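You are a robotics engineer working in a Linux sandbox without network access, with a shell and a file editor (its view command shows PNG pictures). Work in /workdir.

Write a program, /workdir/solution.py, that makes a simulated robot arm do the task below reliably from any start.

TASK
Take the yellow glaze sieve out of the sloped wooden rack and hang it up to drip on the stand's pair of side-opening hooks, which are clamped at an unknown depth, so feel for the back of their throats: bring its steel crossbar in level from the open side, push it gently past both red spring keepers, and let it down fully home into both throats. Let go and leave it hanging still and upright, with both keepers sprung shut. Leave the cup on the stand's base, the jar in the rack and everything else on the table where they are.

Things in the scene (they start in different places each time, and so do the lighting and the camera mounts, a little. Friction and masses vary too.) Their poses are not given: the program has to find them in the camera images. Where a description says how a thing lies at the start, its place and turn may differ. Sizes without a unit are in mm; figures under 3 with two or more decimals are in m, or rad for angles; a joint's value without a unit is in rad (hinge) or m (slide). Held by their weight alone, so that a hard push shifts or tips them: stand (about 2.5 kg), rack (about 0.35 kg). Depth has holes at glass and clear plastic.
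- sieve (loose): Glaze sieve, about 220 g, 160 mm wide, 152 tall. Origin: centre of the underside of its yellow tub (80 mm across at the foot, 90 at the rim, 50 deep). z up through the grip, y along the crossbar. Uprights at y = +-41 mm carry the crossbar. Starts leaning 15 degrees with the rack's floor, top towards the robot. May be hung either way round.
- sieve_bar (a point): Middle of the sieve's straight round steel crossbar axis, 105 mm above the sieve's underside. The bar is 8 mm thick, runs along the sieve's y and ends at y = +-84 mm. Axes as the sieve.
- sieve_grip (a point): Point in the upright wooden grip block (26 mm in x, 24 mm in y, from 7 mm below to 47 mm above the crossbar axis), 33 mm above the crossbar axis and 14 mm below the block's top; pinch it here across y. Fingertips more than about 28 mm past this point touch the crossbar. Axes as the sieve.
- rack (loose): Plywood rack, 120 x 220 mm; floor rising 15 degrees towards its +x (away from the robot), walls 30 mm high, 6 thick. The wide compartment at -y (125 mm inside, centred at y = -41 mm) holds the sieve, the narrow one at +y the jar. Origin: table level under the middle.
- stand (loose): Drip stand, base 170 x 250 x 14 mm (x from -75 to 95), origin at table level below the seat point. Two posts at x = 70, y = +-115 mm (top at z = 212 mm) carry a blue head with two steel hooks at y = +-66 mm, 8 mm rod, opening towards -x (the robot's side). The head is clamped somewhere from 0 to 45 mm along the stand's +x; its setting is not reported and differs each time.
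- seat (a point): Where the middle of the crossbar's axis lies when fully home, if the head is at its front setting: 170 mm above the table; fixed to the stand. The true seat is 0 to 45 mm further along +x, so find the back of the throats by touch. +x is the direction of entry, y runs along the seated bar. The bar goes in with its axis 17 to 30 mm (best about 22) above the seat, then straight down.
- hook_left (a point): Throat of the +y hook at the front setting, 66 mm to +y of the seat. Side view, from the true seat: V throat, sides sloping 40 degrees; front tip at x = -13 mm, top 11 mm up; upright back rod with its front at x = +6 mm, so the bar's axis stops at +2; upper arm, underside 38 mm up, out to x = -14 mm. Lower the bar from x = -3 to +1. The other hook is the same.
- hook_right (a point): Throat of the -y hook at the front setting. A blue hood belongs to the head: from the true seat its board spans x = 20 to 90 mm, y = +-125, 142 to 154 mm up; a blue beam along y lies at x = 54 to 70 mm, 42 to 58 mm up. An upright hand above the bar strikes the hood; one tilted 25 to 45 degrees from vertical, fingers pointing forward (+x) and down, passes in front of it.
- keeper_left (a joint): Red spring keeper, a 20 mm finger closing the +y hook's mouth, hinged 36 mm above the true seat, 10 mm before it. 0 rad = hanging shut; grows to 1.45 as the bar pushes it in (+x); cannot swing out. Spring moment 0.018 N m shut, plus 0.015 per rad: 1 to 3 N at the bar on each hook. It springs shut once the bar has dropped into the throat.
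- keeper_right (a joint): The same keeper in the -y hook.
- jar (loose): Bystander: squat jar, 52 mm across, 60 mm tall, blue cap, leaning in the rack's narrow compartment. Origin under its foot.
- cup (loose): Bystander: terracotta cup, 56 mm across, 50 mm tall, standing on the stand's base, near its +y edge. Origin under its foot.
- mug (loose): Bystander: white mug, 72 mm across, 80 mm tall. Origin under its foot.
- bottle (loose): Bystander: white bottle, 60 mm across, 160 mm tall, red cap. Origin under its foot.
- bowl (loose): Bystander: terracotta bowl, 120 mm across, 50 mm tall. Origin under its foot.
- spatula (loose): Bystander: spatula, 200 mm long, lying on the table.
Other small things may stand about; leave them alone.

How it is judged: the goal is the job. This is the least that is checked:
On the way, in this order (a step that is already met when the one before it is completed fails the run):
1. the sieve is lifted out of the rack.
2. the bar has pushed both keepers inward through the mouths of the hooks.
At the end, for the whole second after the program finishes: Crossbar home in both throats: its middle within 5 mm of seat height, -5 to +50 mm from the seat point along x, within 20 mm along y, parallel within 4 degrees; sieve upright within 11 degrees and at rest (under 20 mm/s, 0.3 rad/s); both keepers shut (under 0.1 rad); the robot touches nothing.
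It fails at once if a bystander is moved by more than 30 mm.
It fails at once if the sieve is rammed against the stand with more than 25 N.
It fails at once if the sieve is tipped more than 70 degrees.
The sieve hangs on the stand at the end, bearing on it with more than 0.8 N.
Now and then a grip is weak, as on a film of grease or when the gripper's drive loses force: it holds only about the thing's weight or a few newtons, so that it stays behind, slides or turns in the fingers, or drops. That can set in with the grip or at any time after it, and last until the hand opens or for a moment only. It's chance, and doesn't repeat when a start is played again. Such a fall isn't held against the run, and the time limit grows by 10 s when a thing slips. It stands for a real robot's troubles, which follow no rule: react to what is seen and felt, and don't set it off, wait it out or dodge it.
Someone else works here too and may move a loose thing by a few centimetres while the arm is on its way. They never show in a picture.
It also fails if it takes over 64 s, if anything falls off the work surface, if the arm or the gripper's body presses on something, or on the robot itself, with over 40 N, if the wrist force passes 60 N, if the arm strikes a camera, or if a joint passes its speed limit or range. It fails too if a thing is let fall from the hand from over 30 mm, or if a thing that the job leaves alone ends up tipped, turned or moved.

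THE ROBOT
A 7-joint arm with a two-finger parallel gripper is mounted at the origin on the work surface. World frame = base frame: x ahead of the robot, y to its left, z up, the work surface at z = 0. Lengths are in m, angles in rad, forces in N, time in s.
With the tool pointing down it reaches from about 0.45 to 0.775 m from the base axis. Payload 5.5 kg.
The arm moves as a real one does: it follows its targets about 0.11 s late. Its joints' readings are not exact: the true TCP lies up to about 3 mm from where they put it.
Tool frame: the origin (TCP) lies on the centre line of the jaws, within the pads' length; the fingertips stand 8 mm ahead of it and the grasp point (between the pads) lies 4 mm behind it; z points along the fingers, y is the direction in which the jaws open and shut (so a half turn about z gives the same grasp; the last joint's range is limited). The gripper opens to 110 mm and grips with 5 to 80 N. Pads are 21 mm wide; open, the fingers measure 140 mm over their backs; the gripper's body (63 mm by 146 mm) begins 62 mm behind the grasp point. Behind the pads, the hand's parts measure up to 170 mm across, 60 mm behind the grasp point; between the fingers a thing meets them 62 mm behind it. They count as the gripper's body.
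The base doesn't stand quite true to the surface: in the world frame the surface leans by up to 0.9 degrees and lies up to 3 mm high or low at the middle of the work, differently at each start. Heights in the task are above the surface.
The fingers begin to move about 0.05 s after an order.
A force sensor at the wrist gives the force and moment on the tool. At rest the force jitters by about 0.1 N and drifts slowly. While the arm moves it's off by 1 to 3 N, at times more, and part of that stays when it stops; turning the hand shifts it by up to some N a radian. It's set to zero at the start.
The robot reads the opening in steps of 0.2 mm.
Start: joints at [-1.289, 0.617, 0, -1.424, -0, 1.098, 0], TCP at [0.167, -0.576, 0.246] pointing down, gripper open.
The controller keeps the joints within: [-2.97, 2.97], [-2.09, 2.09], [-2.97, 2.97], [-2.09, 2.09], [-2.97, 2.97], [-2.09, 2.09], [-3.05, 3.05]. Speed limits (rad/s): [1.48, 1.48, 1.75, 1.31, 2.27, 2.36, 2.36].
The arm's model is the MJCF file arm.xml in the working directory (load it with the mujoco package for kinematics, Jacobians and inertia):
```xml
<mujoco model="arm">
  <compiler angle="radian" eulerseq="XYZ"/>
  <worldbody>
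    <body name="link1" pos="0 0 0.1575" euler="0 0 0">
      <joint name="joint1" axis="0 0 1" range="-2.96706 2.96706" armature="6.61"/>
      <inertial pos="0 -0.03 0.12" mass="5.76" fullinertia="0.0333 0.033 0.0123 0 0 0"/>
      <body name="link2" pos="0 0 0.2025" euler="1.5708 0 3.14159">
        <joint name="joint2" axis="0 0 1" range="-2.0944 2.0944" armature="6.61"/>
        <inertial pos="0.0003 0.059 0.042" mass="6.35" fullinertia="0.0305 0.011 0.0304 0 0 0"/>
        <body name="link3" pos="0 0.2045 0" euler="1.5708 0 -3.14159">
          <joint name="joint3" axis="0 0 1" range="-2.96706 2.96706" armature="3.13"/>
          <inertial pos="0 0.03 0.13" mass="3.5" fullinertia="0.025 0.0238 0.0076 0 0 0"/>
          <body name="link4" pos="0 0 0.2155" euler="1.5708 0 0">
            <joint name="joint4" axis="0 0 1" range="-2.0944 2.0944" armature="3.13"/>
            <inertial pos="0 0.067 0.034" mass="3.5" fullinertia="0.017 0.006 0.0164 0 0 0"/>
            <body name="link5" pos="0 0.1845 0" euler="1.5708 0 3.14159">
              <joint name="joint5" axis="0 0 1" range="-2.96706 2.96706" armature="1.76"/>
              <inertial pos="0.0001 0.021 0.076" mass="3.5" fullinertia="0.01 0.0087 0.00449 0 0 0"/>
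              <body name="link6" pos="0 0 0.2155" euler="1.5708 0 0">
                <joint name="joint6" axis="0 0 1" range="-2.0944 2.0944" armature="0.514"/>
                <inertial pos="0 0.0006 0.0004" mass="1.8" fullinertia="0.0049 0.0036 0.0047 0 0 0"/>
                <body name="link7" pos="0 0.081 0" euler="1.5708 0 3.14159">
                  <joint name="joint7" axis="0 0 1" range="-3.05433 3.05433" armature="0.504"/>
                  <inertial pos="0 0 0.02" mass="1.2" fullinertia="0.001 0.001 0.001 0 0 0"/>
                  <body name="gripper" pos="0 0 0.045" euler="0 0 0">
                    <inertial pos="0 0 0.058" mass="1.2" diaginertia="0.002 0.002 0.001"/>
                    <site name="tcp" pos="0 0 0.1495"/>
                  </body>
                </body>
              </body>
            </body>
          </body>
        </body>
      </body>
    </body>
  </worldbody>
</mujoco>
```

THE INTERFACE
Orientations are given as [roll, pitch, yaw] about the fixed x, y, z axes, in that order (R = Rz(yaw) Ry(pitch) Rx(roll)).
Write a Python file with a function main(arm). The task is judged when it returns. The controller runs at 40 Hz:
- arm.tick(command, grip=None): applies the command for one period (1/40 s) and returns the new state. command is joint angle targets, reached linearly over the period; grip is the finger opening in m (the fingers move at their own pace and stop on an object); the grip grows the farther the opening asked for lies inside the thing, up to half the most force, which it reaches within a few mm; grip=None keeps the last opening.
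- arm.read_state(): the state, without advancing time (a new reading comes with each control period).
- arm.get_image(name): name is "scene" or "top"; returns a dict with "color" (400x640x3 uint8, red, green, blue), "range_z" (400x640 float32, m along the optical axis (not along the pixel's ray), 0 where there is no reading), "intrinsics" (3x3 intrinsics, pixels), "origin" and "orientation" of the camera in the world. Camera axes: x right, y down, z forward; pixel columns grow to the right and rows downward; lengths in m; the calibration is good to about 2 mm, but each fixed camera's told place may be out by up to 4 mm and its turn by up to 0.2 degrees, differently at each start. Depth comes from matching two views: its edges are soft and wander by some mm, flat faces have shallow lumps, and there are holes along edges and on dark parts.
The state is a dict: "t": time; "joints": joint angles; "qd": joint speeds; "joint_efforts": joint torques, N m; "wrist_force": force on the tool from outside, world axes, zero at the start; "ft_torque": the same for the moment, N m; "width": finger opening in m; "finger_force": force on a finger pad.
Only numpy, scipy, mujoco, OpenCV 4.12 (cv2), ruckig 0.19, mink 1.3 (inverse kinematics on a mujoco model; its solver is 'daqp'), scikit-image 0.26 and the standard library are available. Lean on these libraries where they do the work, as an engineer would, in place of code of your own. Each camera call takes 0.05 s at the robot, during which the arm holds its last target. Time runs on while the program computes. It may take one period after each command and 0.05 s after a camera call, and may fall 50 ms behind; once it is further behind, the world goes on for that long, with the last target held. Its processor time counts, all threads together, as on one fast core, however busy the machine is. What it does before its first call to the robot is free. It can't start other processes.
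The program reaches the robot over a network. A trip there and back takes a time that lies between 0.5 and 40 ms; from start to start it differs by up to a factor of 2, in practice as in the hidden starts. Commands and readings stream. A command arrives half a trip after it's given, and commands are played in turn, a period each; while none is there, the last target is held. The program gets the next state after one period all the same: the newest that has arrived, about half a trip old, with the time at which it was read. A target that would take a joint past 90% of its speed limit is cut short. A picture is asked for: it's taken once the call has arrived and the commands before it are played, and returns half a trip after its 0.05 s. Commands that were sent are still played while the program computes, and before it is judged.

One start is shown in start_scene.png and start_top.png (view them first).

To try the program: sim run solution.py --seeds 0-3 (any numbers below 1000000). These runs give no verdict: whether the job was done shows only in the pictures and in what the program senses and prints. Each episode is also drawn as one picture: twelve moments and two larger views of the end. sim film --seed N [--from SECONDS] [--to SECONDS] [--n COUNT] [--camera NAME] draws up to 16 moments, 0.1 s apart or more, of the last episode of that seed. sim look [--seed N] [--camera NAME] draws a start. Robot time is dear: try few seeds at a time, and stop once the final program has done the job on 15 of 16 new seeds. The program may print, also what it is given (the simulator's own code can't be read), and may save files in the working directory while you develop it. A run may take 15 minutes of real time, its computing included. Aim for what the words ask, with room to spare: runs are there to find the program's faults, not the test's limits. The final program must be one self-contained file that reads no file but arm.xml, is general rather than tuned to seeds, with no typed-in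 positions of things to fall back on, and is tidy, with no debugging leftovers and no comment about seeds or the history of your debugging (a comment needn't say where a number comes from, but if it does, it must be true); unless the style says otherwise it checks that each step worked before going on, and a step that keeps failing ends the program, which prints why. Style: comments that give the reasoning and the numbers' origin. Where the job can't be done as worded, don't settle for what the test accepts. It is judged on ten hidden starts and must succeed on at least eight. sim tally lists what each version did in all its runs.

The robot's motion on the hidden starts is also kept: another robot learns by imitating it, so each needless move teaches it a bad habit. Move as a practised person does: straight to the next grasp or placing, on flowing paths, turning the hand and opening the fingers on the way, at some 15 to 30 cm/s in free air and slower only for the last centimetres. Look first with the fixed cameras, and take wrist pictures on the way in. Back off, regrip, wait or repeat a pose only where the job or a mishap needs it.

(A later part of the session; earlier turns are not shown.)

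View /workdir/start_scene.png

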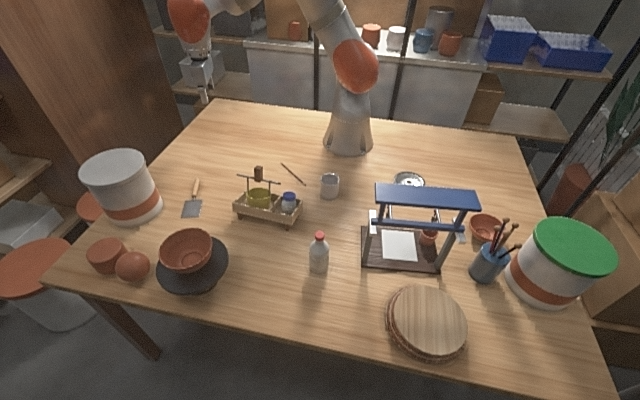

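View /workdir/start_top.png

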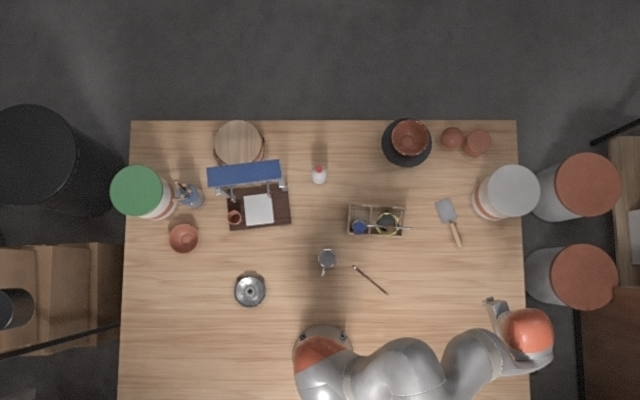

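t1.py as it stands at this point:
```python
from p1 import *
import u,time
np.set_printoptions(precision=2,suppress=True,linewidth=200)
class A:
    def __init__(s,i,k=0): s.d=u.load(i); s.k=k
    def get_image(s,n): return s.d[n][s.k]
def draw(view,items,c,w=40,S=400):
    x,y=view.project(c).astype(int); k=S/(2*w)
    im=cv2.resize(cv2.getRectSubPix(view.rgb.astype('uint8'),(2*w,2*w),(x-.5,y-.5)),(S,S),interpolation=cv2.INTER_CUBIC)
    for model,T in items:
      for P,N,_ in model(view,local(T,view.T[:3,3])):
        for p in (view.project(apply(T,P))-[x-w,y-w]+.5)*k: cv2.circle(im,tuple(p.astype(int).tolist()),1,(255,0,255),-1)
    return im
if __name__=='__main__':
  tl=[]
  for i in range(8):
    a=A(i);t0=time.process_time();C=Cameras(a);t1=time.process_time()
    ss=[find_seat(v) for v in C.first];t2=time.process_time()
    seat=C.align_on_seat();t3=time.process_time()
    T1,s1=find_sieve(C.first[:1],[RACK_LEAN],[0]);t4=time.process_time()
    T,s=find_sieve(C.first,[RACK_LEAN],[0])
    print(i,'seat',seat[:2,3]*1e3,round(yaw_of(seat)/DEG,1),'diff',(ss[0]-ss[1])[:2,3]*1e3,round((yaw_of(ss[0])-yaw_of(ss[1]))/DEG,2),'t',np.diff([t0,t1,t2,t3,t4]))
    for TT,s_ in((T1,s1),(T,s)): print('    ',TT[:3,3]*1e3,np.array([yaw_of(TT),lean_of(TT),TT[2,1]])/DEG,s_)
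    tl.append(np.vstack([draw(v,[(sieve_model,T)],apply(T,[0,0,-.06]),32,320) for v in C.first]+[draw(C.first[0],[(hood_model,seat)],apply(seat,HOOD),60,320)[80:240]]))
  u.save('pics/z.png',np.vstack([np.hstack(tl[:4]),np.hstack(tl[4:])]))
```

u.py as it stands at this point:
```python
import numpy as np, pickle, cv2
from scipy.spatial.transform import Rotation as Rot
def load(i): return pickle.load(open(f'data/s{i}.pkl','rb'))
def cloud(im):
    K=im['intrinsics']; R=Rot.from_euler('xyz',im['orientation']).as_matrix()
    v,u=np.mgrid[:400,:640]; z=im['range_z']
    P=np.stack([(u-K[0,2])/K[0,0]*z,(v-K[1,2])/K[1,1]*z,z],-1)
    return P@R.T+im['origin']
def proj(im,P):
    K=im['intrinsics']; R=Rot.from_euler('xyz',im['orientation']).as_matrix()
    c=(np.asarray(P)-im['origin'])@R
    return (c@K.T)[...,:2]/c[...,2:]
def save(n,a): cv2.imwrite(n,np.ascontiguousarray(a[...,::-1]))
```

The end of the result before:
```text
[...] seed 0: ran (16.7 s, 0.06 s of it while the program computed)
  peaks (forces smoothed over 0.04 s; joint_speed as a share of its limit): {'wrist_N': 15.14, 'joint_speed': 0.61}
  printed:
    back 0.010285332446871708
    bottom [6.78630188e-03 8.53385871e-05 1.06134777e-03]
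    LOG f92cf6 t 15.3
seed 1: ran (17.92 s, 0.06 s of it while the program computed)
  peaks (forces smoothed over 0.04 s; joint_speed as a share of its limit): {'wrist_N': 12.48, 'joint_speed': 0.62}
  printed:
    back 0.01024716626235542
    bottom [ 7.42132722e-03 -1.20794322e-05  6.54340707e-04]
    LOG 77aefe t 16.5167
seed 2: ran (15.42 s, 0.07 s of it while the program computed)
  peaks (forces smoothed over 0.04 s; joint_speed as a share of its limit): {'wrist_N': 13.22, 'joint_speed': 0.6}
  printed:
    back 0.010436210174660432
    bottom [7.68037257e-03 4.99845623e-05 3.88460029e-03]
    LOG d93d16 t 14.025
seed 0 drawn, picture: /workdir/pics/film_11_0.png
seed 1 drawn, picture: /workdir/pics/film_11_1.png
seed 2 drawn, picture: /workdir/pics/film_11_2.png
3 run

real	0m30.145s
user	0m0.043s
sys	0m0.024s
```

```bash
cd /workdir; cat > pl.py <<'E'
import sys,pickle
exec(open('p1.py').read()+open('p2.py').read())
def load(i):
    L,I=pickle.load(open(f'data/r{i}.pkl','rb'))
    class A:
        k=0
        def get_image(s,n): s.k+=1; return I[s.k-1][2]
    C=Cameras(A());seat=C.align_on_seat();r=Robot();r.table=C.table
    return L,I,C,seat,r
def panel(t,Ys,name,W=640,H=230):
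    im=np.full((H,W,3),255,'uint8');Ys=np.array(Ys).reshape(len(t),-1);lo,hi=Ys.min(),Ys.max()+1e-9
    st=10**np.floor(np.log10((hi-lo)/2));st*=5 if (hi-lo)/st>15 else 2 if (hi-lo)/st>8 else 1
    fy=lambda y:H-8-(y-lo)/(hi-lo)*(H-22);fx=lambda x:40+(x-t[0])/(t[-1]-t[0])*(W-45)
    for y in np.arange(np.ceil(lo/st)*st,hi,st): cv2.line(im,(40,int(fy(y))),(W,int(fy(y))),(220,)*3);cv2.putText(im,f'{round(y,4):g}',(0,int(fy(y))+3),0,.4,(0,0,0))
    for x in np.arange(np.ceil(t[0]),t[-1]): cv2.line(im,(int(fx(x)),0),(int(fx(x)),H),(220,)*3);cv2.putText(im,f'{x:g}',(int(fx(x)),H-1),0,.35,(0,0,0))
    for y,c in zip(Ys.T,[(0,0,220),(0,160,0),(220,0,0)]): cv2.polylines(im,[np.c_[fx(t),fy(y)].astype('int32')],False,c,1,16)
    cv2.putText(im,name,(60,12),0,.45,(0,0,0));return im
if __name__=='__main__':
  cols=[]
  for a in sys.argv[1:]:
    i,t0,t1=(a.split(':')+[0,99])[:3]
    L,I,C,seat,r=load(i);L=[l for l in L if float(t0)<=l[2]['t']<=float(t1)]
    t=np.array([l[2]['t'] for l in L]);R=C.table[:3,:3]@seat[:3,:3]
    P=np.array([local(seat,r.forward(l[2]['joints'])[:3,3]) for l in L])*1e3
    cols.append(np.vstack([panel(t,np.clip(P,-80,120),f'{i} hand'),panel(t,[l[2]['wrist_force']@R for l in L],'F',H=330),panel(t,[l[2]['ft_torque']@R for l in L],'M'),panel(t,[[l[2]['finger_force'],min(l[2]['width']*1e3,40)] for l in L],'ff,w',H=160)]))
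  cv2.imwrite('pics/p.png',np.hstack(cols))
E
python pl.py 0 1 2; cp pics/p.png pics/p0.png; python pl.py 0:8.2:14.5 1:9.4:15.7 2:7:13.3
```

View /workdir/pics/film_11_0.png

View /workdir/pics/p0.png

View /workdir/pics/p.png

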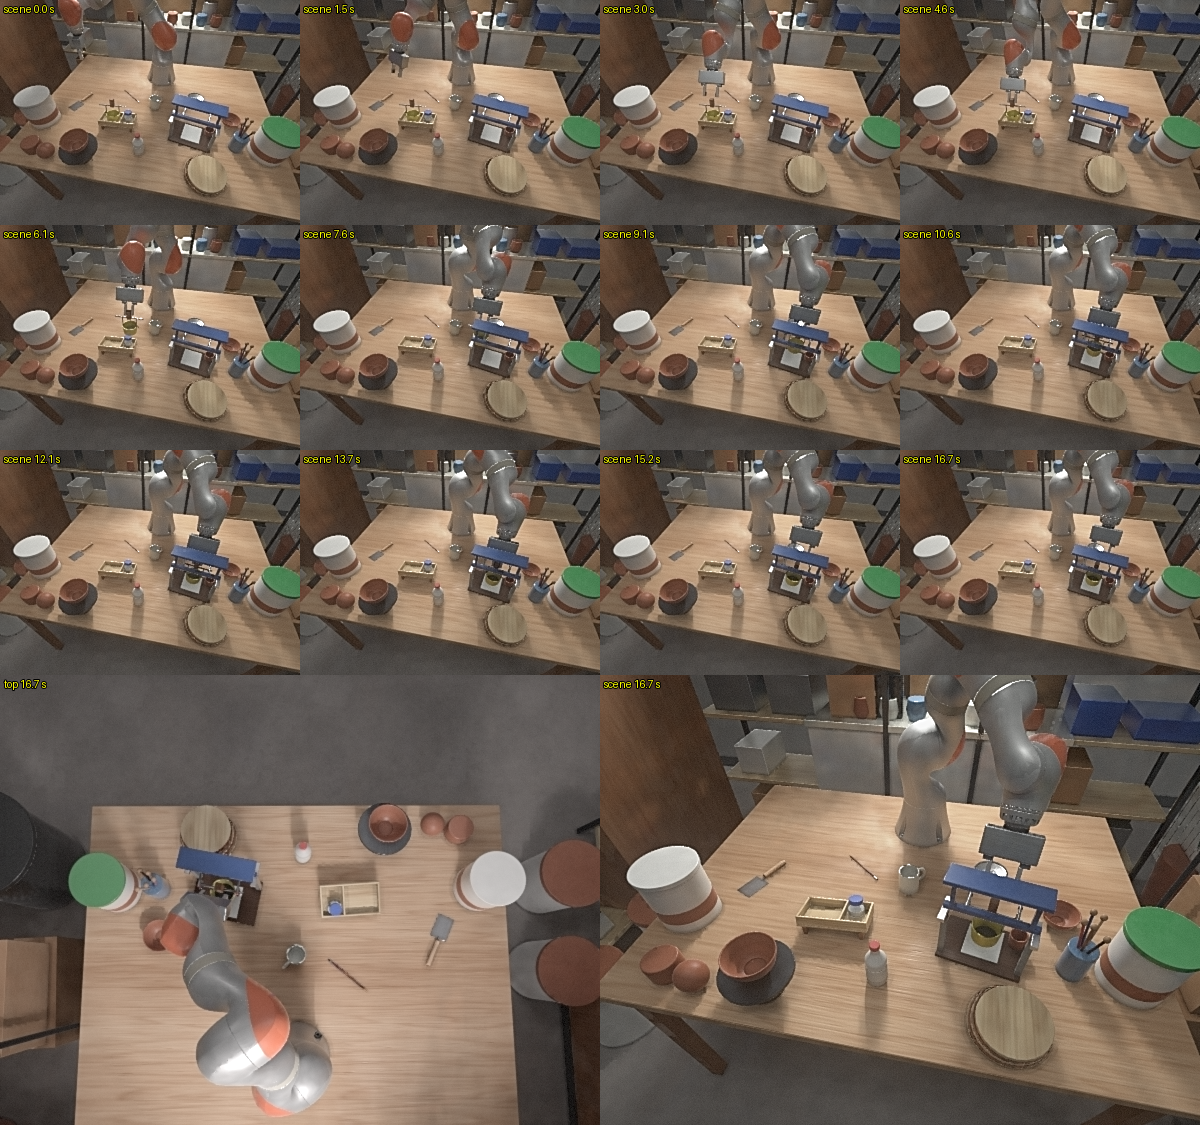

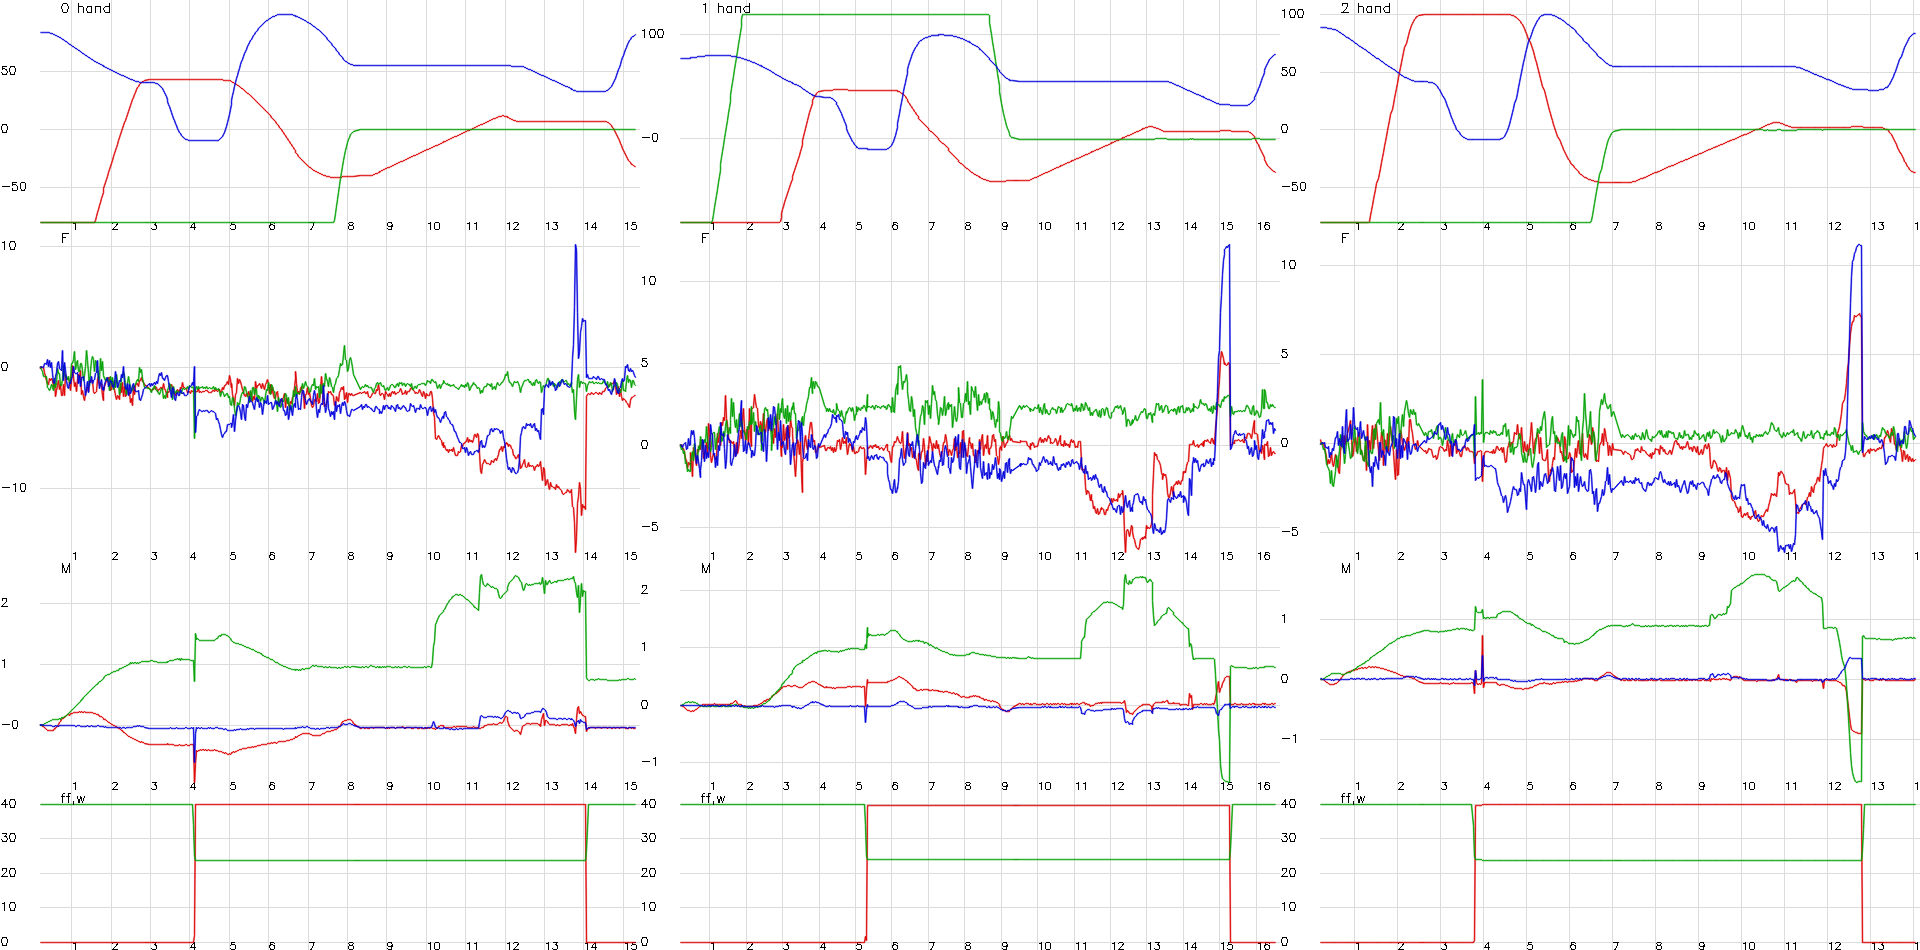

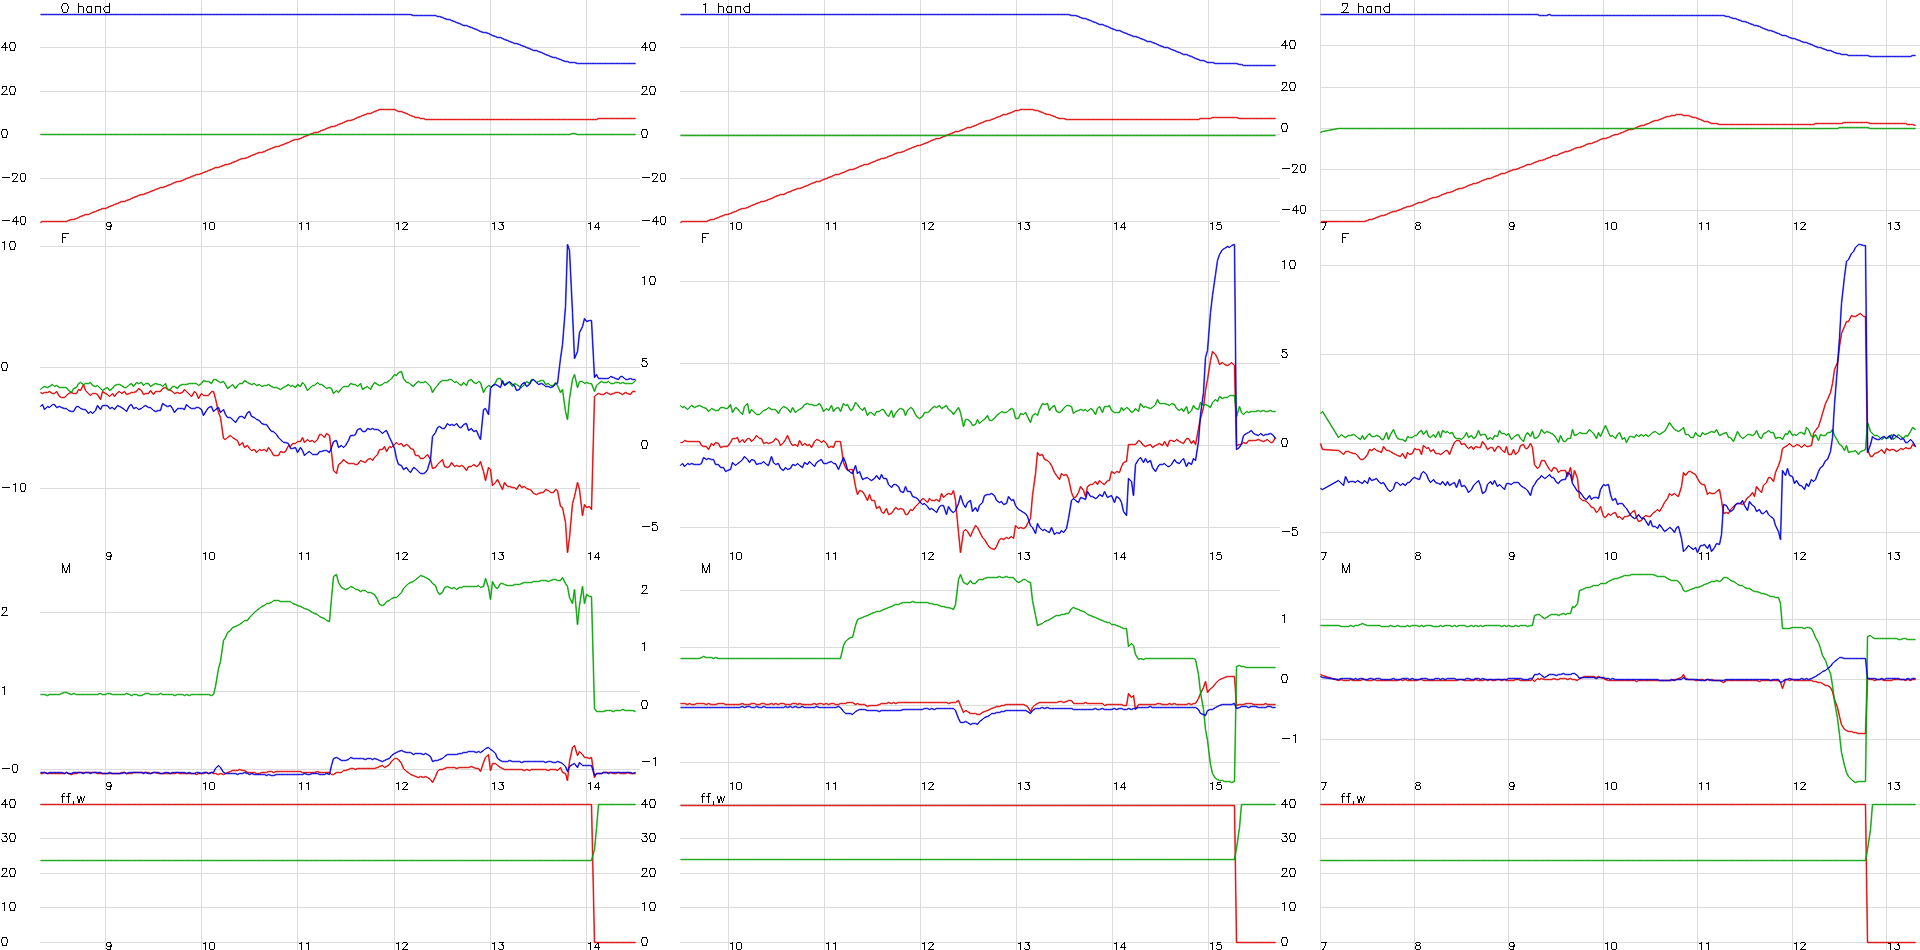

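```bash
cd /workdir; cat > t4.py <<'E'
from pl import *
from t1 import draw
import u
tl=[]
for i in range(3):
    L,I,C,seat,r=load(i)
    V=[View(im,*C.calibration[n]) for k,n,im in I]
    s0=find_seat(V[0])
    for k in (2,4,6,7):
        s=find_seat(V[k]);print(i,k,local(s0,s[:3,3])*1e3,round((yaw_of(s)-yaw_of(s0))/DEG,2))
    s0=find_seat(V[1])
    for k in (3,5,8):
        s=find_seat(V[k]);print(i,'top',k,None if s is None else (local(s0,s[:3,3])*1e3,round((yaw_of(s)-yaw_of(s0))/DEG,2)))
    sv,_=find_sieve(C.first,[RACK_LEAN],[0]);sv2,s=find_sieve([V[2]],[RACK_LEAN],[0]);print(' hover',(sv2-sv)[:3,3]*1e3,s)
    kg=[k for k,l in enumerate(L) if l[1]==.01][-1]
    held=np.linalg.inv(r.forward(L[kg][0]))@sv
    g=r.forward(L[I[4][0]-1][0])@held
    for k in (4,6):
        T,s=fit(sieve_model,[V[k]],g,[.006,.004,.008,.005,.2,.005],sieve_surface);print(' held',local(g,T[:3,3])*1e3,(apply(T,BAR)-apply(g,BAR))*1e3,(apply(T,TUB)-apply(g,TUB))*1e3,(lean_of(T)-lean_of(g))/DEG,s)
    s=find_seat(V[7]);g=s@pose(-BAR)
    T2,s=fit(sieve_model,[V[7]],g,[.01,.01,.01,.02,.05,.02],sieve_surface);print(' end',local(g,T2[:3,3])*1e3,lean_of(T2)/DEG,s)
    tl.append(np.hstack([draw(V[k],[(sieve_model,t)],apply(t,[0,0,-.03]),50,480) for k,t in ((6,T),(5,T),(7,T2),(8,T2))]))
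u.save('pics/z.png',np.vstack(tl))
E
OMP_NUM_THREADS=1 python t4.py
```

View /workdir/pics/z.png

```text
0 2 [ 0.22 -0.21 -0.  ] 0.32
0 4 [ 0.7  -0.15  0.  ] 0.07
0 6 [ 0.7  -0.12  0.  ] 0.0
0 7 [3.39 0.21 0.  ] -0.24
0 top 3 (array([ 0.06, -0.03, -0.  ]), np.float64(0.14))
0 top 5 (array([ 0.43, -0.27, -0.  ]), np.float64(-0.16))
0 top 8 (array([3.18, 0.07, 0.  ]), np.float64(-0.43))
 hover [3.4  1.54 2.84] [0.53 0.54 0.52]
 held [-1.27 -2.62  4.31] [-0.89 -2.5   4.33] [ 1.19 -2.95  4.36] 1.5286760693279247 [0.45 0.1  0.12]
 held [-1.08 -1.7   5.08] [-0.42 -1.65  5.1 ] [ 1.93 -2.16  5.14] 1.7215030276686336 [0.43 0.1  0.13]
 end [ 0.71 -0.78  7.43] -0.24505997464470605 [0.48 0.35 0.03]
1 2 [ 0.01 -0.14  0.  ] -0.06
1 4 [ 0.16  0.19 -0.  ] -0.12
1 6 [ 0.01  0.16 -0.  ] -0.05
1 7 [ 9.08 -0.08  0.  ] 0.81
1 top 3 (array([-0.05, -0.23, -0.  ]), np.float64(0.06))
1 top 5 (array([-0.1 , -0.33,  0.  ]), np.float64(0.17))
1 top 8 (array([ 9.  , -0.59,  0.  ]), np.float64(1.14))
 hover [ 3.6  -1.16  3.11] [0.46 0.61 0.66]
 held [-5.79  5.31  7.49] [-3.73  4.66  7.67] [3.31 5.98 7.99] 5.137652872501228 [0.45 0.15 0.42]
 held [-5.31  4.33  5.75] [-3.7   3.7   5.87] [1.86 4.76 6.08] 4.058487970414796 [0.46 0.16 0.41]
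 end [2.85 7.9  2.85] -1.1557479065792915 [0.54 0.26 0.04]
2 2 [ 0.18 -0.08 -0.  ] 0.11
2 4 [ 3.28 -0.09 -0.  ] 0.27
2 6 [ 3.22  0.19 -0.  ] -0.0
2 7 [ 0.72 -0.05 -0.  ] 0.2
2 top 3 (array([ 0.1 , -0.24,  0.  ]), np.float64(0.16))
2 top 5 (array([ 0.32, -0.08,  0.  ]), np.float64(0.02))
2 top 8 (array([ 0.22, -0.15, -0.  ]), np.float64(0.02))
 hover [1.08 1.51 0.86] [0.6  0.61 0.55]
 held [-5.9  -0.01  5.95] [-6.61  1.14  4.93] [-6.42  1.08  4.97] 0.14368821662350859 [0.58 0.2  0.3 ]
 held [-6.95  0.39  5.33] [-7.12  1.63  4.21] [-6.09  1.43  4.39] 0.7619977855897078 [0.53 0.21 0.46]
 end [4.16 2.17 5.5 ] -1.2294272848998207 [0.64 0.41 0.08]
```

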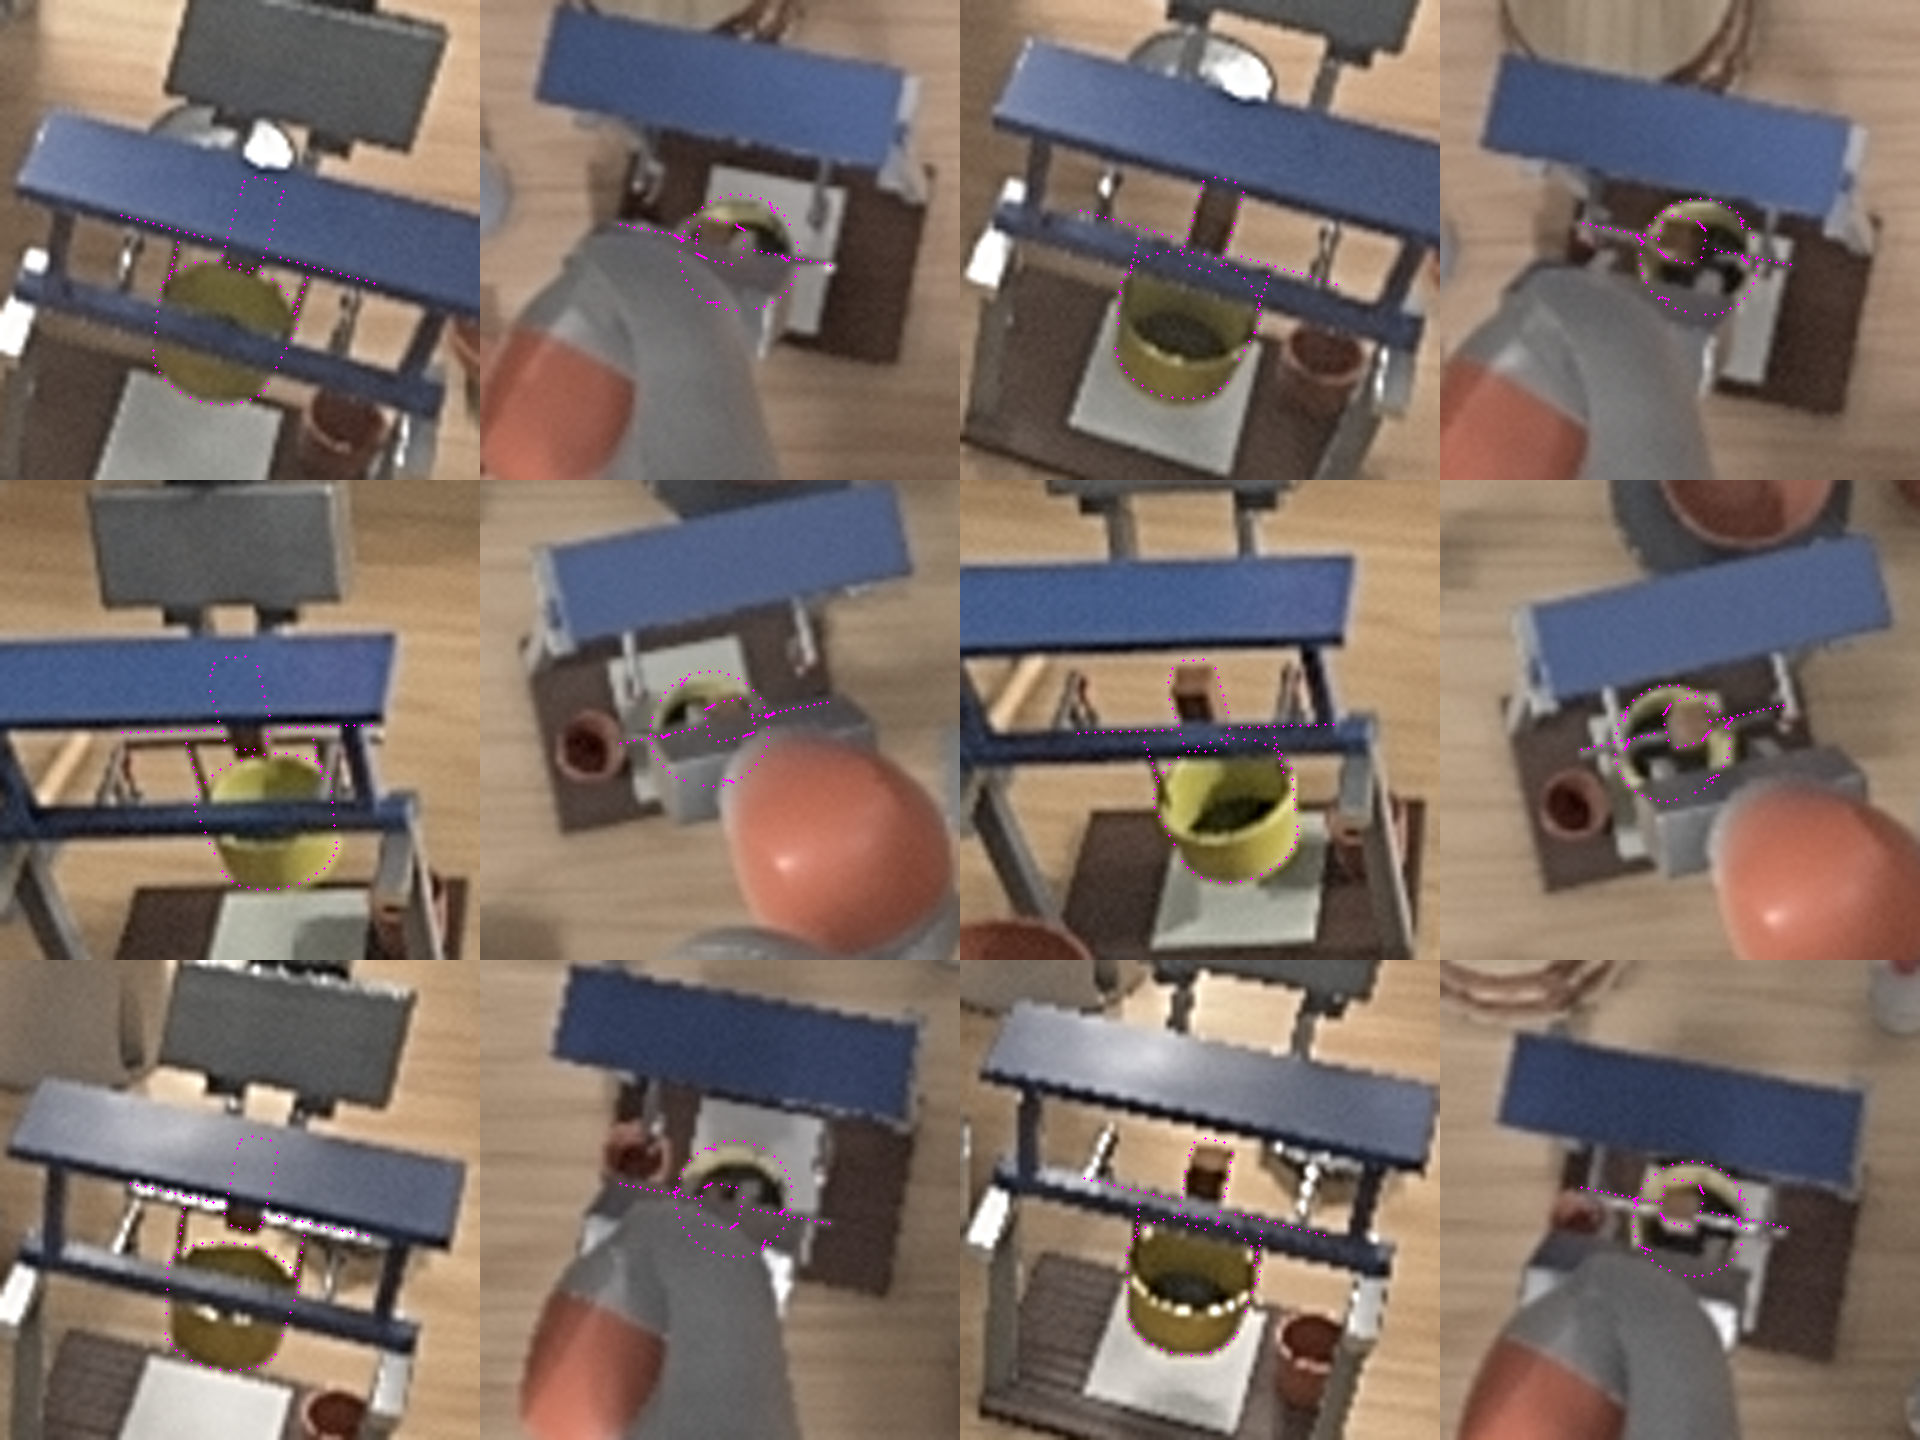

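```bash
cd /workdir; cat > t5.py <<'E'
from pl import *
np.set_printoptions(precision=2,suppress=True,linewidth=200)
i,t0,t1,st=sys.argv[1],float(sys.argv[2]),float(sys.argv[3]),int(sys.argv[4])
L,I,C,seat,r=load(i);R=C.table[:3,:3]@seat[:3,:3]
for q,g,s in [l for l in L if t0<=l[2]['t']<=t1][::st]:
    h=r.forward(s['joints'])
    print(f"{s['t']:.3f}",local(seat,r.forward(q)[:3,3])[::2]*1e3,local(seat,h[:3,3])*1e3,np.array([yaw_of(h)-yaw_of(seat),h[2,1],lean_of(h)])/DEG,s['wrist_force']@R,(s['ft_torque']@R).round(3).tolist(),round(s['width']*1e3,1),round(s['finger_force'],1))
E
python t5.py 2 3.65 4.2 2; echo; python t5.py 2 9.1 12.7 4; echo; python t5.py 1 11.1 11.45 1;echo; python t5.py 1 12.25 12.55 1; echo; python t5.py 1 14.8 15.1 1;echo; python t5.py 0 11.25 11.5 1
```

```text
3.650 [100.58  -8.32] [ 100.55 -424.42   -8.09] [ 3.46  0.01 33.36] [-0.3   0.35  0.15] [-0.071, 0.825, -0.004] 60.1 0.0
3.700 [100.58  -8.32] [ 100.57 -424.43   -8.23] [ 3.46  0.   33.36] [-0.42  0.44  0.43] [-0.064, 0.823, 0.006] 50.8 0.0
3.750 [100.58  -8.32] [ 100.57 -424.43   -8.29] [ 3.46  0.   33.36] [-0.49  0.53  0.52] [-0.07, 0.817, -0.006] 34.0 0.0
3.800 [100.58  -8.32] [ 100.56 -424.5    -8.31] [ 3.46 -0.   33.36] [-0.68  2.63 -2.07] [0.145, 1.217, 0.137] 24.0 39.7
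3.850 [100.58  -8.32] [ 100.51 -424.41   -8.4 ] [ 3.46  0.   33.35] [-0.45  0.55 -1.91] [-0.087, 1.112, 0.001] 24.0 39.7
3.900 [100.58  -8.32] [ 100.5  -424.41   -8.43] [ 3.46  0.   33.35] [-0.44  0.49 -1.88] [-0.078, 1.114, -0.003] 24.0 39.7
3.950 [100.58  -8.32] [ 100.49 -424.41   -8.43] [ 3.46  0.   33.35] [-0.44  0.6  -1.76] [-0.079, 1.11, 0.007] 24.0 39.7
4.000 [100.58  -8.32] [ 100.51 -424.36   -8.42] [ 3.47  0.01 33.35] [-0.9   0.07 -0.66] [-0.132, 1.016, -0.033] 23.8 40.0
4.050 [100.58  -8.32] [ 100.52 -424.4    -8.4 ] [ 3.47  0.   33.36] [-0.46  0.62 -1.2 ] [-0.052, 1.02, 0.028] 23.8 40.0
4.100 [100.58  -8.32] [ 100.52 -424.41   -8.41] [ 3.47  0.   33.35] [-0.47  0.54 -1.3 ] [-0.059, 1.024, 0.018] 23.8 40.0
4.150 [100.58  -8.32] [ 100.52 -424.4    -8.4 ] [ 3.47  0.   33.36] [-0.52  0.73 -1.24] [-0.062, 1.024, 0.03] 23.8 40.0
4.200 [100.58  -8.32] [ 100.52 -424.4    -8.41] [ 3.47  0.   33.36] [-0.54  0.58 -1.27] [-0.055, 1.028, 0.022] 23.8 40.0

9.100 [-17.73  55.07] [-19.42   0.    54.97] [-0.   -0.01 26.99] [-0.44  0.53 -2.21] [-0.013, 0.887, 0.008] 23.8 40.0
9.200 [-16.13  55.07] [-17.83   0.    54.96] [-0.   -0.01 26.99] [-0.29  0.64 -2.66] [-0.022, 0.887, 0.002] 23.8 40.0
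9.300 [-14.53  55.07] [-16.25  -0.    54.95] [-0.   -0.01 26.98] [-1.39  0.37 -2.02] [0.007, 1.08, 0.079] 23.8 40.0
9.400 [-12.93  55.07] [-14.65   0.    54.95] [ 0.   -0.01 26.98] [-1.17  0.68 -1.88] [-0.011, 1.024, 0.043] 23.8 40.0
9.500 [-11.33  55.07] [-13.07   0.01  54.94] [ 0.   -0.01 26.98] [-1.42  0.32 -2.2 ] [-0.003, 1.082, 0.068] 23.8 40.0
9.600 [-9.73 55.07] [-11.47   0.    54.94] [ 0.   -0.01 26.98] [-1.49  0.13 -2.02] [0.008, 1.086, 0.085] 23.8 40.0
9.700 [-8.13 55.07] [-9.89  0.   54.92] [ 0.   -0.02 26.98] [-1.5   0.45 -2.42] [-0.011, 1.191, 0.1] 23.8 40.0
9.800 [-6.53 55.07] [-8.37 -0.01 54.85] [ 0.   -0.02 26.97] [-3.17  0.58 -3.06] [0.046, 1.511, 0.034] 23.8 40.0
9.900 [-4.93 55.07] [-6.8  -0.02 54.83] [-0.   -0.02 26.97] [-3.6   0.57 -3.01] [0.049, 1.565, 0.021] 23.8 40.0
10.000 [-3.33 55.07] [-5.21 -0.02 54.83] [ 0.   -0.02 26.97] [-4.07  0.79 -2.28] [0.019, 1.595, 0.024] 23.8 40.0
10.100 [-1.73 55.07] [-3.62 -0.03 54.82] [-0.   -0.03 26.96] [-3.92  0.49 -3.22] [-0.022, 1.666, 0.008] 23.8 40.0
10.200 [-0.13 55.07] [-2.05 -0.06 54.79] [-0.   -0.03 26.96] [-4.26  0.22 -3.35] [-0.02, 1.711, -0.002] 23.8 40.0
10.300 [ 1.47 55.07] [-0.46 -0.07 54.77] [-0.   -0.03 26.96] [-3.84  0.39 -4.09] [-0.028, 1.751, -0.005] 23.8 40.0
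10.400 [ 3.07 55.07] [ 1.13 -0.07 54.75] [-0.   -0.03 26.95] [-4.32  0.5  -4.18] [-0.022, 1.759, -0.006] 23.8 40.0
10.500 [ 4.67 55.07] [ 2.72 -0.08 54.74] [-0.   -0.03 26.95] [-4.09  0.51 -4.32] [-0.022, 1.747, -0.005] 23.8 40.0
10.600 [ 6.27 55.07] [ 4.32 -0.07 54.74] [-0.   -0.03 26.95] [-3.82  0.51 -4.57] [-0.017, 1.719, -0.019] 23.8 40.0
10.700 [ 7.05 55.07] [ 5.89 -0.08 54.74] [-0.   -0.03 26.95] [-2.81  1.18 -4.72] [-0.017, 1.665, -0.013] 23.8 40.0
10.800 [ 6.51 55.07] [ 6.52 -0.08 54.74] [-0.01 -0.03 26.96] [-2.98  0.69 -4.67] [0.007, 1.64, -0.009] 23.8 40.0
10.900 [ 4.97 55.06] [ 6.   -0.07 54.74] [-0.01 -0.03 26.96] [-1.58  0.52 -5.73] [-0.001, 1.485, -0.01] 23.8 40.0
11.000 [ 3.22 55.06] [ 4.59 -0.12 54.72] [-0.01 -0.03 26.96] [-1.97  0.45 -6.09] [-0.014, 1.54, -0.01] 23.8 40.0
11.100 [ 2.23 55.06] [ 3.02 -0.11 54.71] [-0.01 -0.03 26.95] [-2.85  0.58 -5.9 ] [-0.008, 1.603, -0.013] 23.8 40.0
11.200 [ 2.1  55.06] [ 2.1  -0.1  54.72] [-0.   -0.03 26.95] [-2.71  0.79 -5.59] [-0.017, 1.647, -0.019] 23.8 40.0
11.300 [ 2.1  53.47] [ 1.85 -0.07 54.38] [-0.   -0.03 26.96] [-3.87  0.62 -3.48] [-0.018, 1.694, -0.012] 23.8 40.0
11.400 [ 2.1  51.87] [ 1.83 -0.06 53.13] [-0.   -0.03 26.96] [-3.39  0.38 -3.43] [-0.014, 1.62, -0.007] 23.8 40.0
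11.500 [ 2.1  50.27] [ 1.83 -0.06 51.6 ] [-0.   -0.03 26.96] [-3.28  0.33 -3.49] [-0.016, 1.537, -0.009] 23.8 40.0
11.600 [ 2.1  48.67] [ 1.85 -0.05 50.03] [-0.   -0.03 26.96] [-2.97  0.54 -3.52] [-0.024, 1.472, -0.008] 23.8 40.0
11.700 [ 2.1  47.07] [ 1.86 -0.06 48.43] [-0.   -0.03 26.97] [-2.36  0.6  -3.95] [-0.021, 1.425, -0.006] 23.8 40.0
11.800 [ 2.1  45.47] [ 1.86 -0.06 46.82] [-0.   -0.02 26.96] [-2.1   0.63 -4.19] [-0.019, 1.382, -0.011] 23.8 40.0
11.900 [ 2.1  43.87] [ 1.9  -0.06 45.23] [-0.   -0.02 26.97] [-0.26  0.25 -1.53] [-0.147, 0.842, -0.034] 23.8 40.0
12.000 [ 2.1  42.27] [ 2.03  0.   43.77] [-0.   -0.01 26.99] [-0.13  0.44 -1.82] [-0.008, 0.86, -0.004] 23.8 40.0
12.100 [ 2.1  40.67] [ 2.03  0.   42.18] [-0.   -0.01 26.99] [-0.2   0.62 -2.35] [-0.014, 0.868, 0.011] 23.8 40.0
12.200 [ 2.1  39.07] [ 2.03  0.   40.58] [-0.   -0.01 26.99] [-0.08  0.38 -2.04] [-0.017, 0.848, 0.006] 23.8 40.0
12.300 [ 2.1  37.47] [ 2.08  0.03 39.02] [ 0.   -0.01 27.  ] [ 1.32  0.51 -1.36] [-0.061, 0.508, 0.096] 23.8 40.0
12.400 [ 2.1  35.87] [ 2.19  0.06 37.51] [ 0.01  0.   27.01] [ 2.89  0.63 -0.42] [-0.134, 0.097, 0.211] 23.8 40.0
12.500 [ 2.1  34.67] [ 2.41  0.13 36.13] [ 0.02  0.01 27.04] [ 5.44 -0.03  5.97] [-0.619, -0.928, 0.367] 23.8 40.1
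12.600 [ 2.1  34.67] [ 2.68  0.18 35.46] [ 0.03  0.02 27.08] [ 6.85 -0.52 10.33] [-0.882, -1.624, 0.345] 23.8 40.1
12.700 [ 2.1  34.67] [ 2.77  0.19 35.35] [ 0.02  0.03 27.09] [ 7.26 -0.62 11.22] [-0.905, -1.711, 0.34] 23.8 40.1

11.117 [-16.8  55.5] [-18.47  -0.25  55.4 ] [ 0.    0.01 26.99] [ 0.2   2.23 -1.13] [0.021, 0.814, -0.034] 24.0 39.6
11.142 [-16.4  55.5] [-18.07  -0.25  55.4 ] [ 0.    0.01 26.99] [ 0.26  2.29 -1.49] [0.021, 0.808, -0.026] 24.0 39.6
11.167 [-16.   55.5] [-17.67  -0.25  55.4 ] [ 0.    0.01 26.99] [ 0.21  2.05 -1.19] [0.025, 0.822, -0.034] 24.0 39.6
11.192 [-15.6  55.5] [-17.27  -0.25  55.4 ] [ 0.    0.01 26.99] [-1.06  2.56 -0.72] [0.028, 1.037, -0.11] 24.0 39.5
11.217 [-15.2  55.5] [-16.91  -0.26  55.38] [-0.    0.01 26.99] [-1.33  2.42 -1.02] [0.034, 1.116, -0.138] 24.0 39.5
11.242 [-14.8  55.5] [-16.54  -0.26  55.36] [-0.    0.01 26.98] [-1.53  2.49 -1.47] [0.044, 1.152, -0.134] 24.0 39.5
11.267 [-14.4  55.5] [-16.16  -0.26  55.34] [-0.    0.02 26.98] [-1.48  2.14 -1.65] [0.052, 1.172, -0.141] 24.0 39.5
11.292 [-14.   55.5] [-15.77  -0.26  55.33] [-0.01  0.02 26.98] [-1.49  2.16 -1.71] [0.051, 1.188, -0.154] 24.0 39.5
11.317 [-13.6  55.5] [-15.38  -0.26  55.32] [-0.    0.02 26.98] [-2.5   2.59 -1.26] [0.021, 1.393, -0.099] 24.0 39.5
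11.342 [-13.2  55.5] [-15.01  -0.26  55.3 ] [-0.    0.02 26.97] [-3.    2.47 -1.71] [0.025, 1.489, -0.083] 24.0 39.5
11.367 [-12.8  55.5] [-14.65  -0.27  55.28] [-0.    0.02 26.97] [-2.74  2.29 -1.62] [0.016, 1.504, -0.08] 24.0 39.5
11.392 [-12.4  55.5] [-14.26  -0.26  55.27] [-0.    0.02 26.97] [-2.81  2.11 -2.11] [0.014, 1.522, -0.079] 24.0 39.5
11.417 [-12.   55.5] [-13.87  -0.26  55.26] [-0.    0.02 26.97] [-3.    2.33 -2.02] [0.011, 1.546, -0.073] 24.0 39.5
11.442 [-11.6  55.5] [-13.48  -0.27  55.26] [-0.    0.02 26.97] [-3.38  1.82 -1.98] [-0.013, 1.559, -0.087] 24.0 39.5

12.267 [ 1.6 55.5] [-0.36 -0.21 55.12] [-0.    0.03 26.95] [-3.03  2.42 -4.21] [0.047, 1.708, -0.053] 24.0 39.5
12.292 [ 2.  55.5] [ 0.05 -0.21 55.12] [-0.    0.03 26.95] [-2.92  2.17 -3.73] [0.041, 1.698, -0.056] 24.0 39.5
12.317 [ 2.4 55.5] [ 0.45 -0.21 55.13] [-0.    0.03 26.95] [-2.99  2.04 -4.03] [0.044, 1.681, -0.056] 24.0 39.5
12.342 [ 2.8 55.5] [ 0.85 -0.21 55.13] [-0.    0.03 26.95] [-2.73  1.86 -4.08] [0.046, 1.671, -0.051] 24.0 39.5
12.367 [ 3.2 55.5] [ 1.26 -0.2  55.12] [ 0.    0.03 26.95] [-3.4   2.07 -4.  ] [0.047, 1.756, -0.092] 24.0 39.5
12.392 [ 3.6 55.5] [ 1.63 -0.2  55.11] [-0.    0.04 26.95] [-5.31  2.32 -3.57] [0.093, 2.178, -0.226] 24.0 39.5
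12.417 [ 4.  55.5] [ 1.96 -0.22 55.08] [-0.01  0.04 26.94] [-6.51  1.99 -3.07] [-0.006, 2.282, -0.304] 24.0 39.5
12.442 [ 4.4 55.5] [ 2.33 -0.26 55.07] [-0.01  0.04 26.94] [-5.28  1.17 -3.6 ] [-0.119, 2.133, -0.302] 24.0 39.5
12.467 [ 4.8 55.5] [ 2.72 -0.3  55.07] [-0.01  0.03 26.94] [-5.13  1.56 -3.77] [-0.081, 2.109, -0.286] 24.0 39.5
12.492 [ 5.2 55.5] [ 3.12 -0.31 55.06] [-0.02  0.03 26.94] [-5.29  1.57 -3.51] [-0.111, 2.106, -0.305] 24.0 39.5
12.517 [ 5.6 55.5] [ 3.52 -0.32 55.07] [-0.02  0.03 26.94] [-5.56  1.48 -3.34] [-0.148, 2.164, -0.334] 24.0 39.5
12.542 [ 6.  55.5] [ 3.91 -0.34 55.06] [-0.02  0.03 26.94] [-5.25  1.24 -4.02] [-0.144, 2.124, -0.322] 24.0 39.5

14.817 [ 7.25 34.3 ] [ 7.19 -0.25 35.81] [ 0.    0.01 26.99] [ 0.13  2.1  -1.14] [0.024, 0.813, -0.031] 24.0 39.6
14.842 [ 7.25 33.9 ] [ 7.19 -0.25 35.42] [ 0.    0.01 26.99] [ 0.31  2.43 -0.82] [0.027, 0.809, -0.042] 24.0 39.6
14.867 [ 7.25 33.5 ] [ 7.19 -0.24 35.01] [ 0.    0.01 26.99] [ 0.03  2.24 -0.93] [0.025, 0.801, -0.038] 24.0 39.6
14.892 [ 7.25 33.1 ] [ 7.2  -0.25 34.62] [ 0.    0.01 26.99] [1.01 2.21 0.21] [0.112, 0.532, -0.075] 24.0 39.5
14.917 [ 7.25 32.7 ] [ 7.25 -0.27 34.27] [-0.    0.01 27.  ] [1.66 2.63 1.88] [0.212, 0.23, -0.133] 24.0 39.5
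14.942 [ 7.25 32.3 ] [ 7.32 -0.28 33.95] [-0.01  0.   27.01] [2.28 2.41 3.22] [0.31, -0.067, -0.167] 24.0 39.5
14.967 [ 7.25 31.9 ] [ 7.41 -0.3  33.65] [-0.01 -0.   27.02] [3.35 2.51 5.36] [0.423, -0.415, -0.183] 24.0 39.5
14.992 [ 7.25 31.9 ] [ 7.49 -0.32 33.34] [-0.01 -0.01 27.03] [4.04 2.45 5.79] [0.231, -0.615, -0.095] 24.0 39.6
15.017 [ 7.25 31.9 ] [ 7.59 -0.33 33.1 ] [-0.01 -0.02 27.05] [5.2  2.28 8.09] [0.298, -1.028, -0.071] 24.0 39.6
15.042 [ 7.25 31.9 ] [ 7.69 -0.35 32.92] [-0.01 -0.03 27.06] [5.72 2.61 9.11] [0.316, -1.19, -0.071] 24.0 39.6
15.067 [ 7.25 31.9 ] [ 7.77 -0.37 32.83] [-0.01 -0.03 27.07] [ 5.55  2.8  10.45] [0.374, -1.277, -0.041] 24.0 39.6
15.092 [ 7.25 31.9 ] [ 7.83 -0.38 32.77] [-0.   -0.04 27.08] [ 5.3   2.69 11.25] [0.42, -1.293, -0.025] 24.0 39.6

11.250 [ 4.  55.5] [ 2.01 -0.05 55.06] [-0.   -0.04 26.95] [-5.53 -1.41 -6.97] [-0.04, 1.943, -0.055] 23.8 39.8
11.275 [ 4.4 55.5] [ 2.41 -0.06 55.06] [-0.   -0.04 26.95] [-5.83 -1.56 -6.86] [-0.039, 1.93, -0.056] 23.8 39.8
11.300 [ 4.8 55.5] [ 2.81 -0.06 55.06] [-0.   -0.04 26.95] [-5.5  -1.75 -6.87] [-0.033, 1.905, -0.049] 23.8 39.8
11.325 [ 5.2 55.5] [ 3.22 -0.06 55.07] [-0.   -0.04 26.95] [-5.64 -1.69 -7.  ] [-0.032, 1.89, -0.055] 23.8 39.8
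11.350 [ 5.6 55.5] [ 3.62 -0.06 55.07] [-0.   -0.04 26.95] [-7.02 -1.77 -6.61] [-0.056, 2.186, 0.048] 23.8 39.8
11.375 [ 6.  55.5] [ 3.97 -0.05 55.04] [ 0.   -0.04 26.94] [-8.52 -2.16 -6.16] [-0.057, 2.459, 0.137] 23.8 39.9
11.400 [ 6.4 55.5] [ 4.32 -0.04 55.02] [ 0.01 -0.05 26.94] [-8.77 -1.89 -6.03] [-0.042, 2.494, 0.156] 23.8 39.9
11.425 [ 6.8 55.5] [ 4.69 -0.02 55.01] [ 0.01 -0.05 26.93] [-8.05 -2.05 -6.59] [-0.034, 2.388, 0.147] 23.8 39.9
11.450 [ 7.2 55.5] [ 5.08 -0.02 55.01] [ 0.01 -0.05 26.93] [-7.86 -1.77 -6.42] [-0.031, 2.326, 0.12] 23.8 39.9
11.475 [ 7.6 55.5] [ 5.5  -0.01 55.03] [ 0.01 -0.04 26.94] [-7.62 -1.57 -6.61] [-0.012, 2.303, 0.119] 23.8 39.9
11.500 [ 8.  55.5] [ 5.91  0.01 55.04] [ 0.01 -0.04 26.94] [-7.8  -1.54 -6.45] [-0.005, 2.292, 0.121] 23.8 39.9
```

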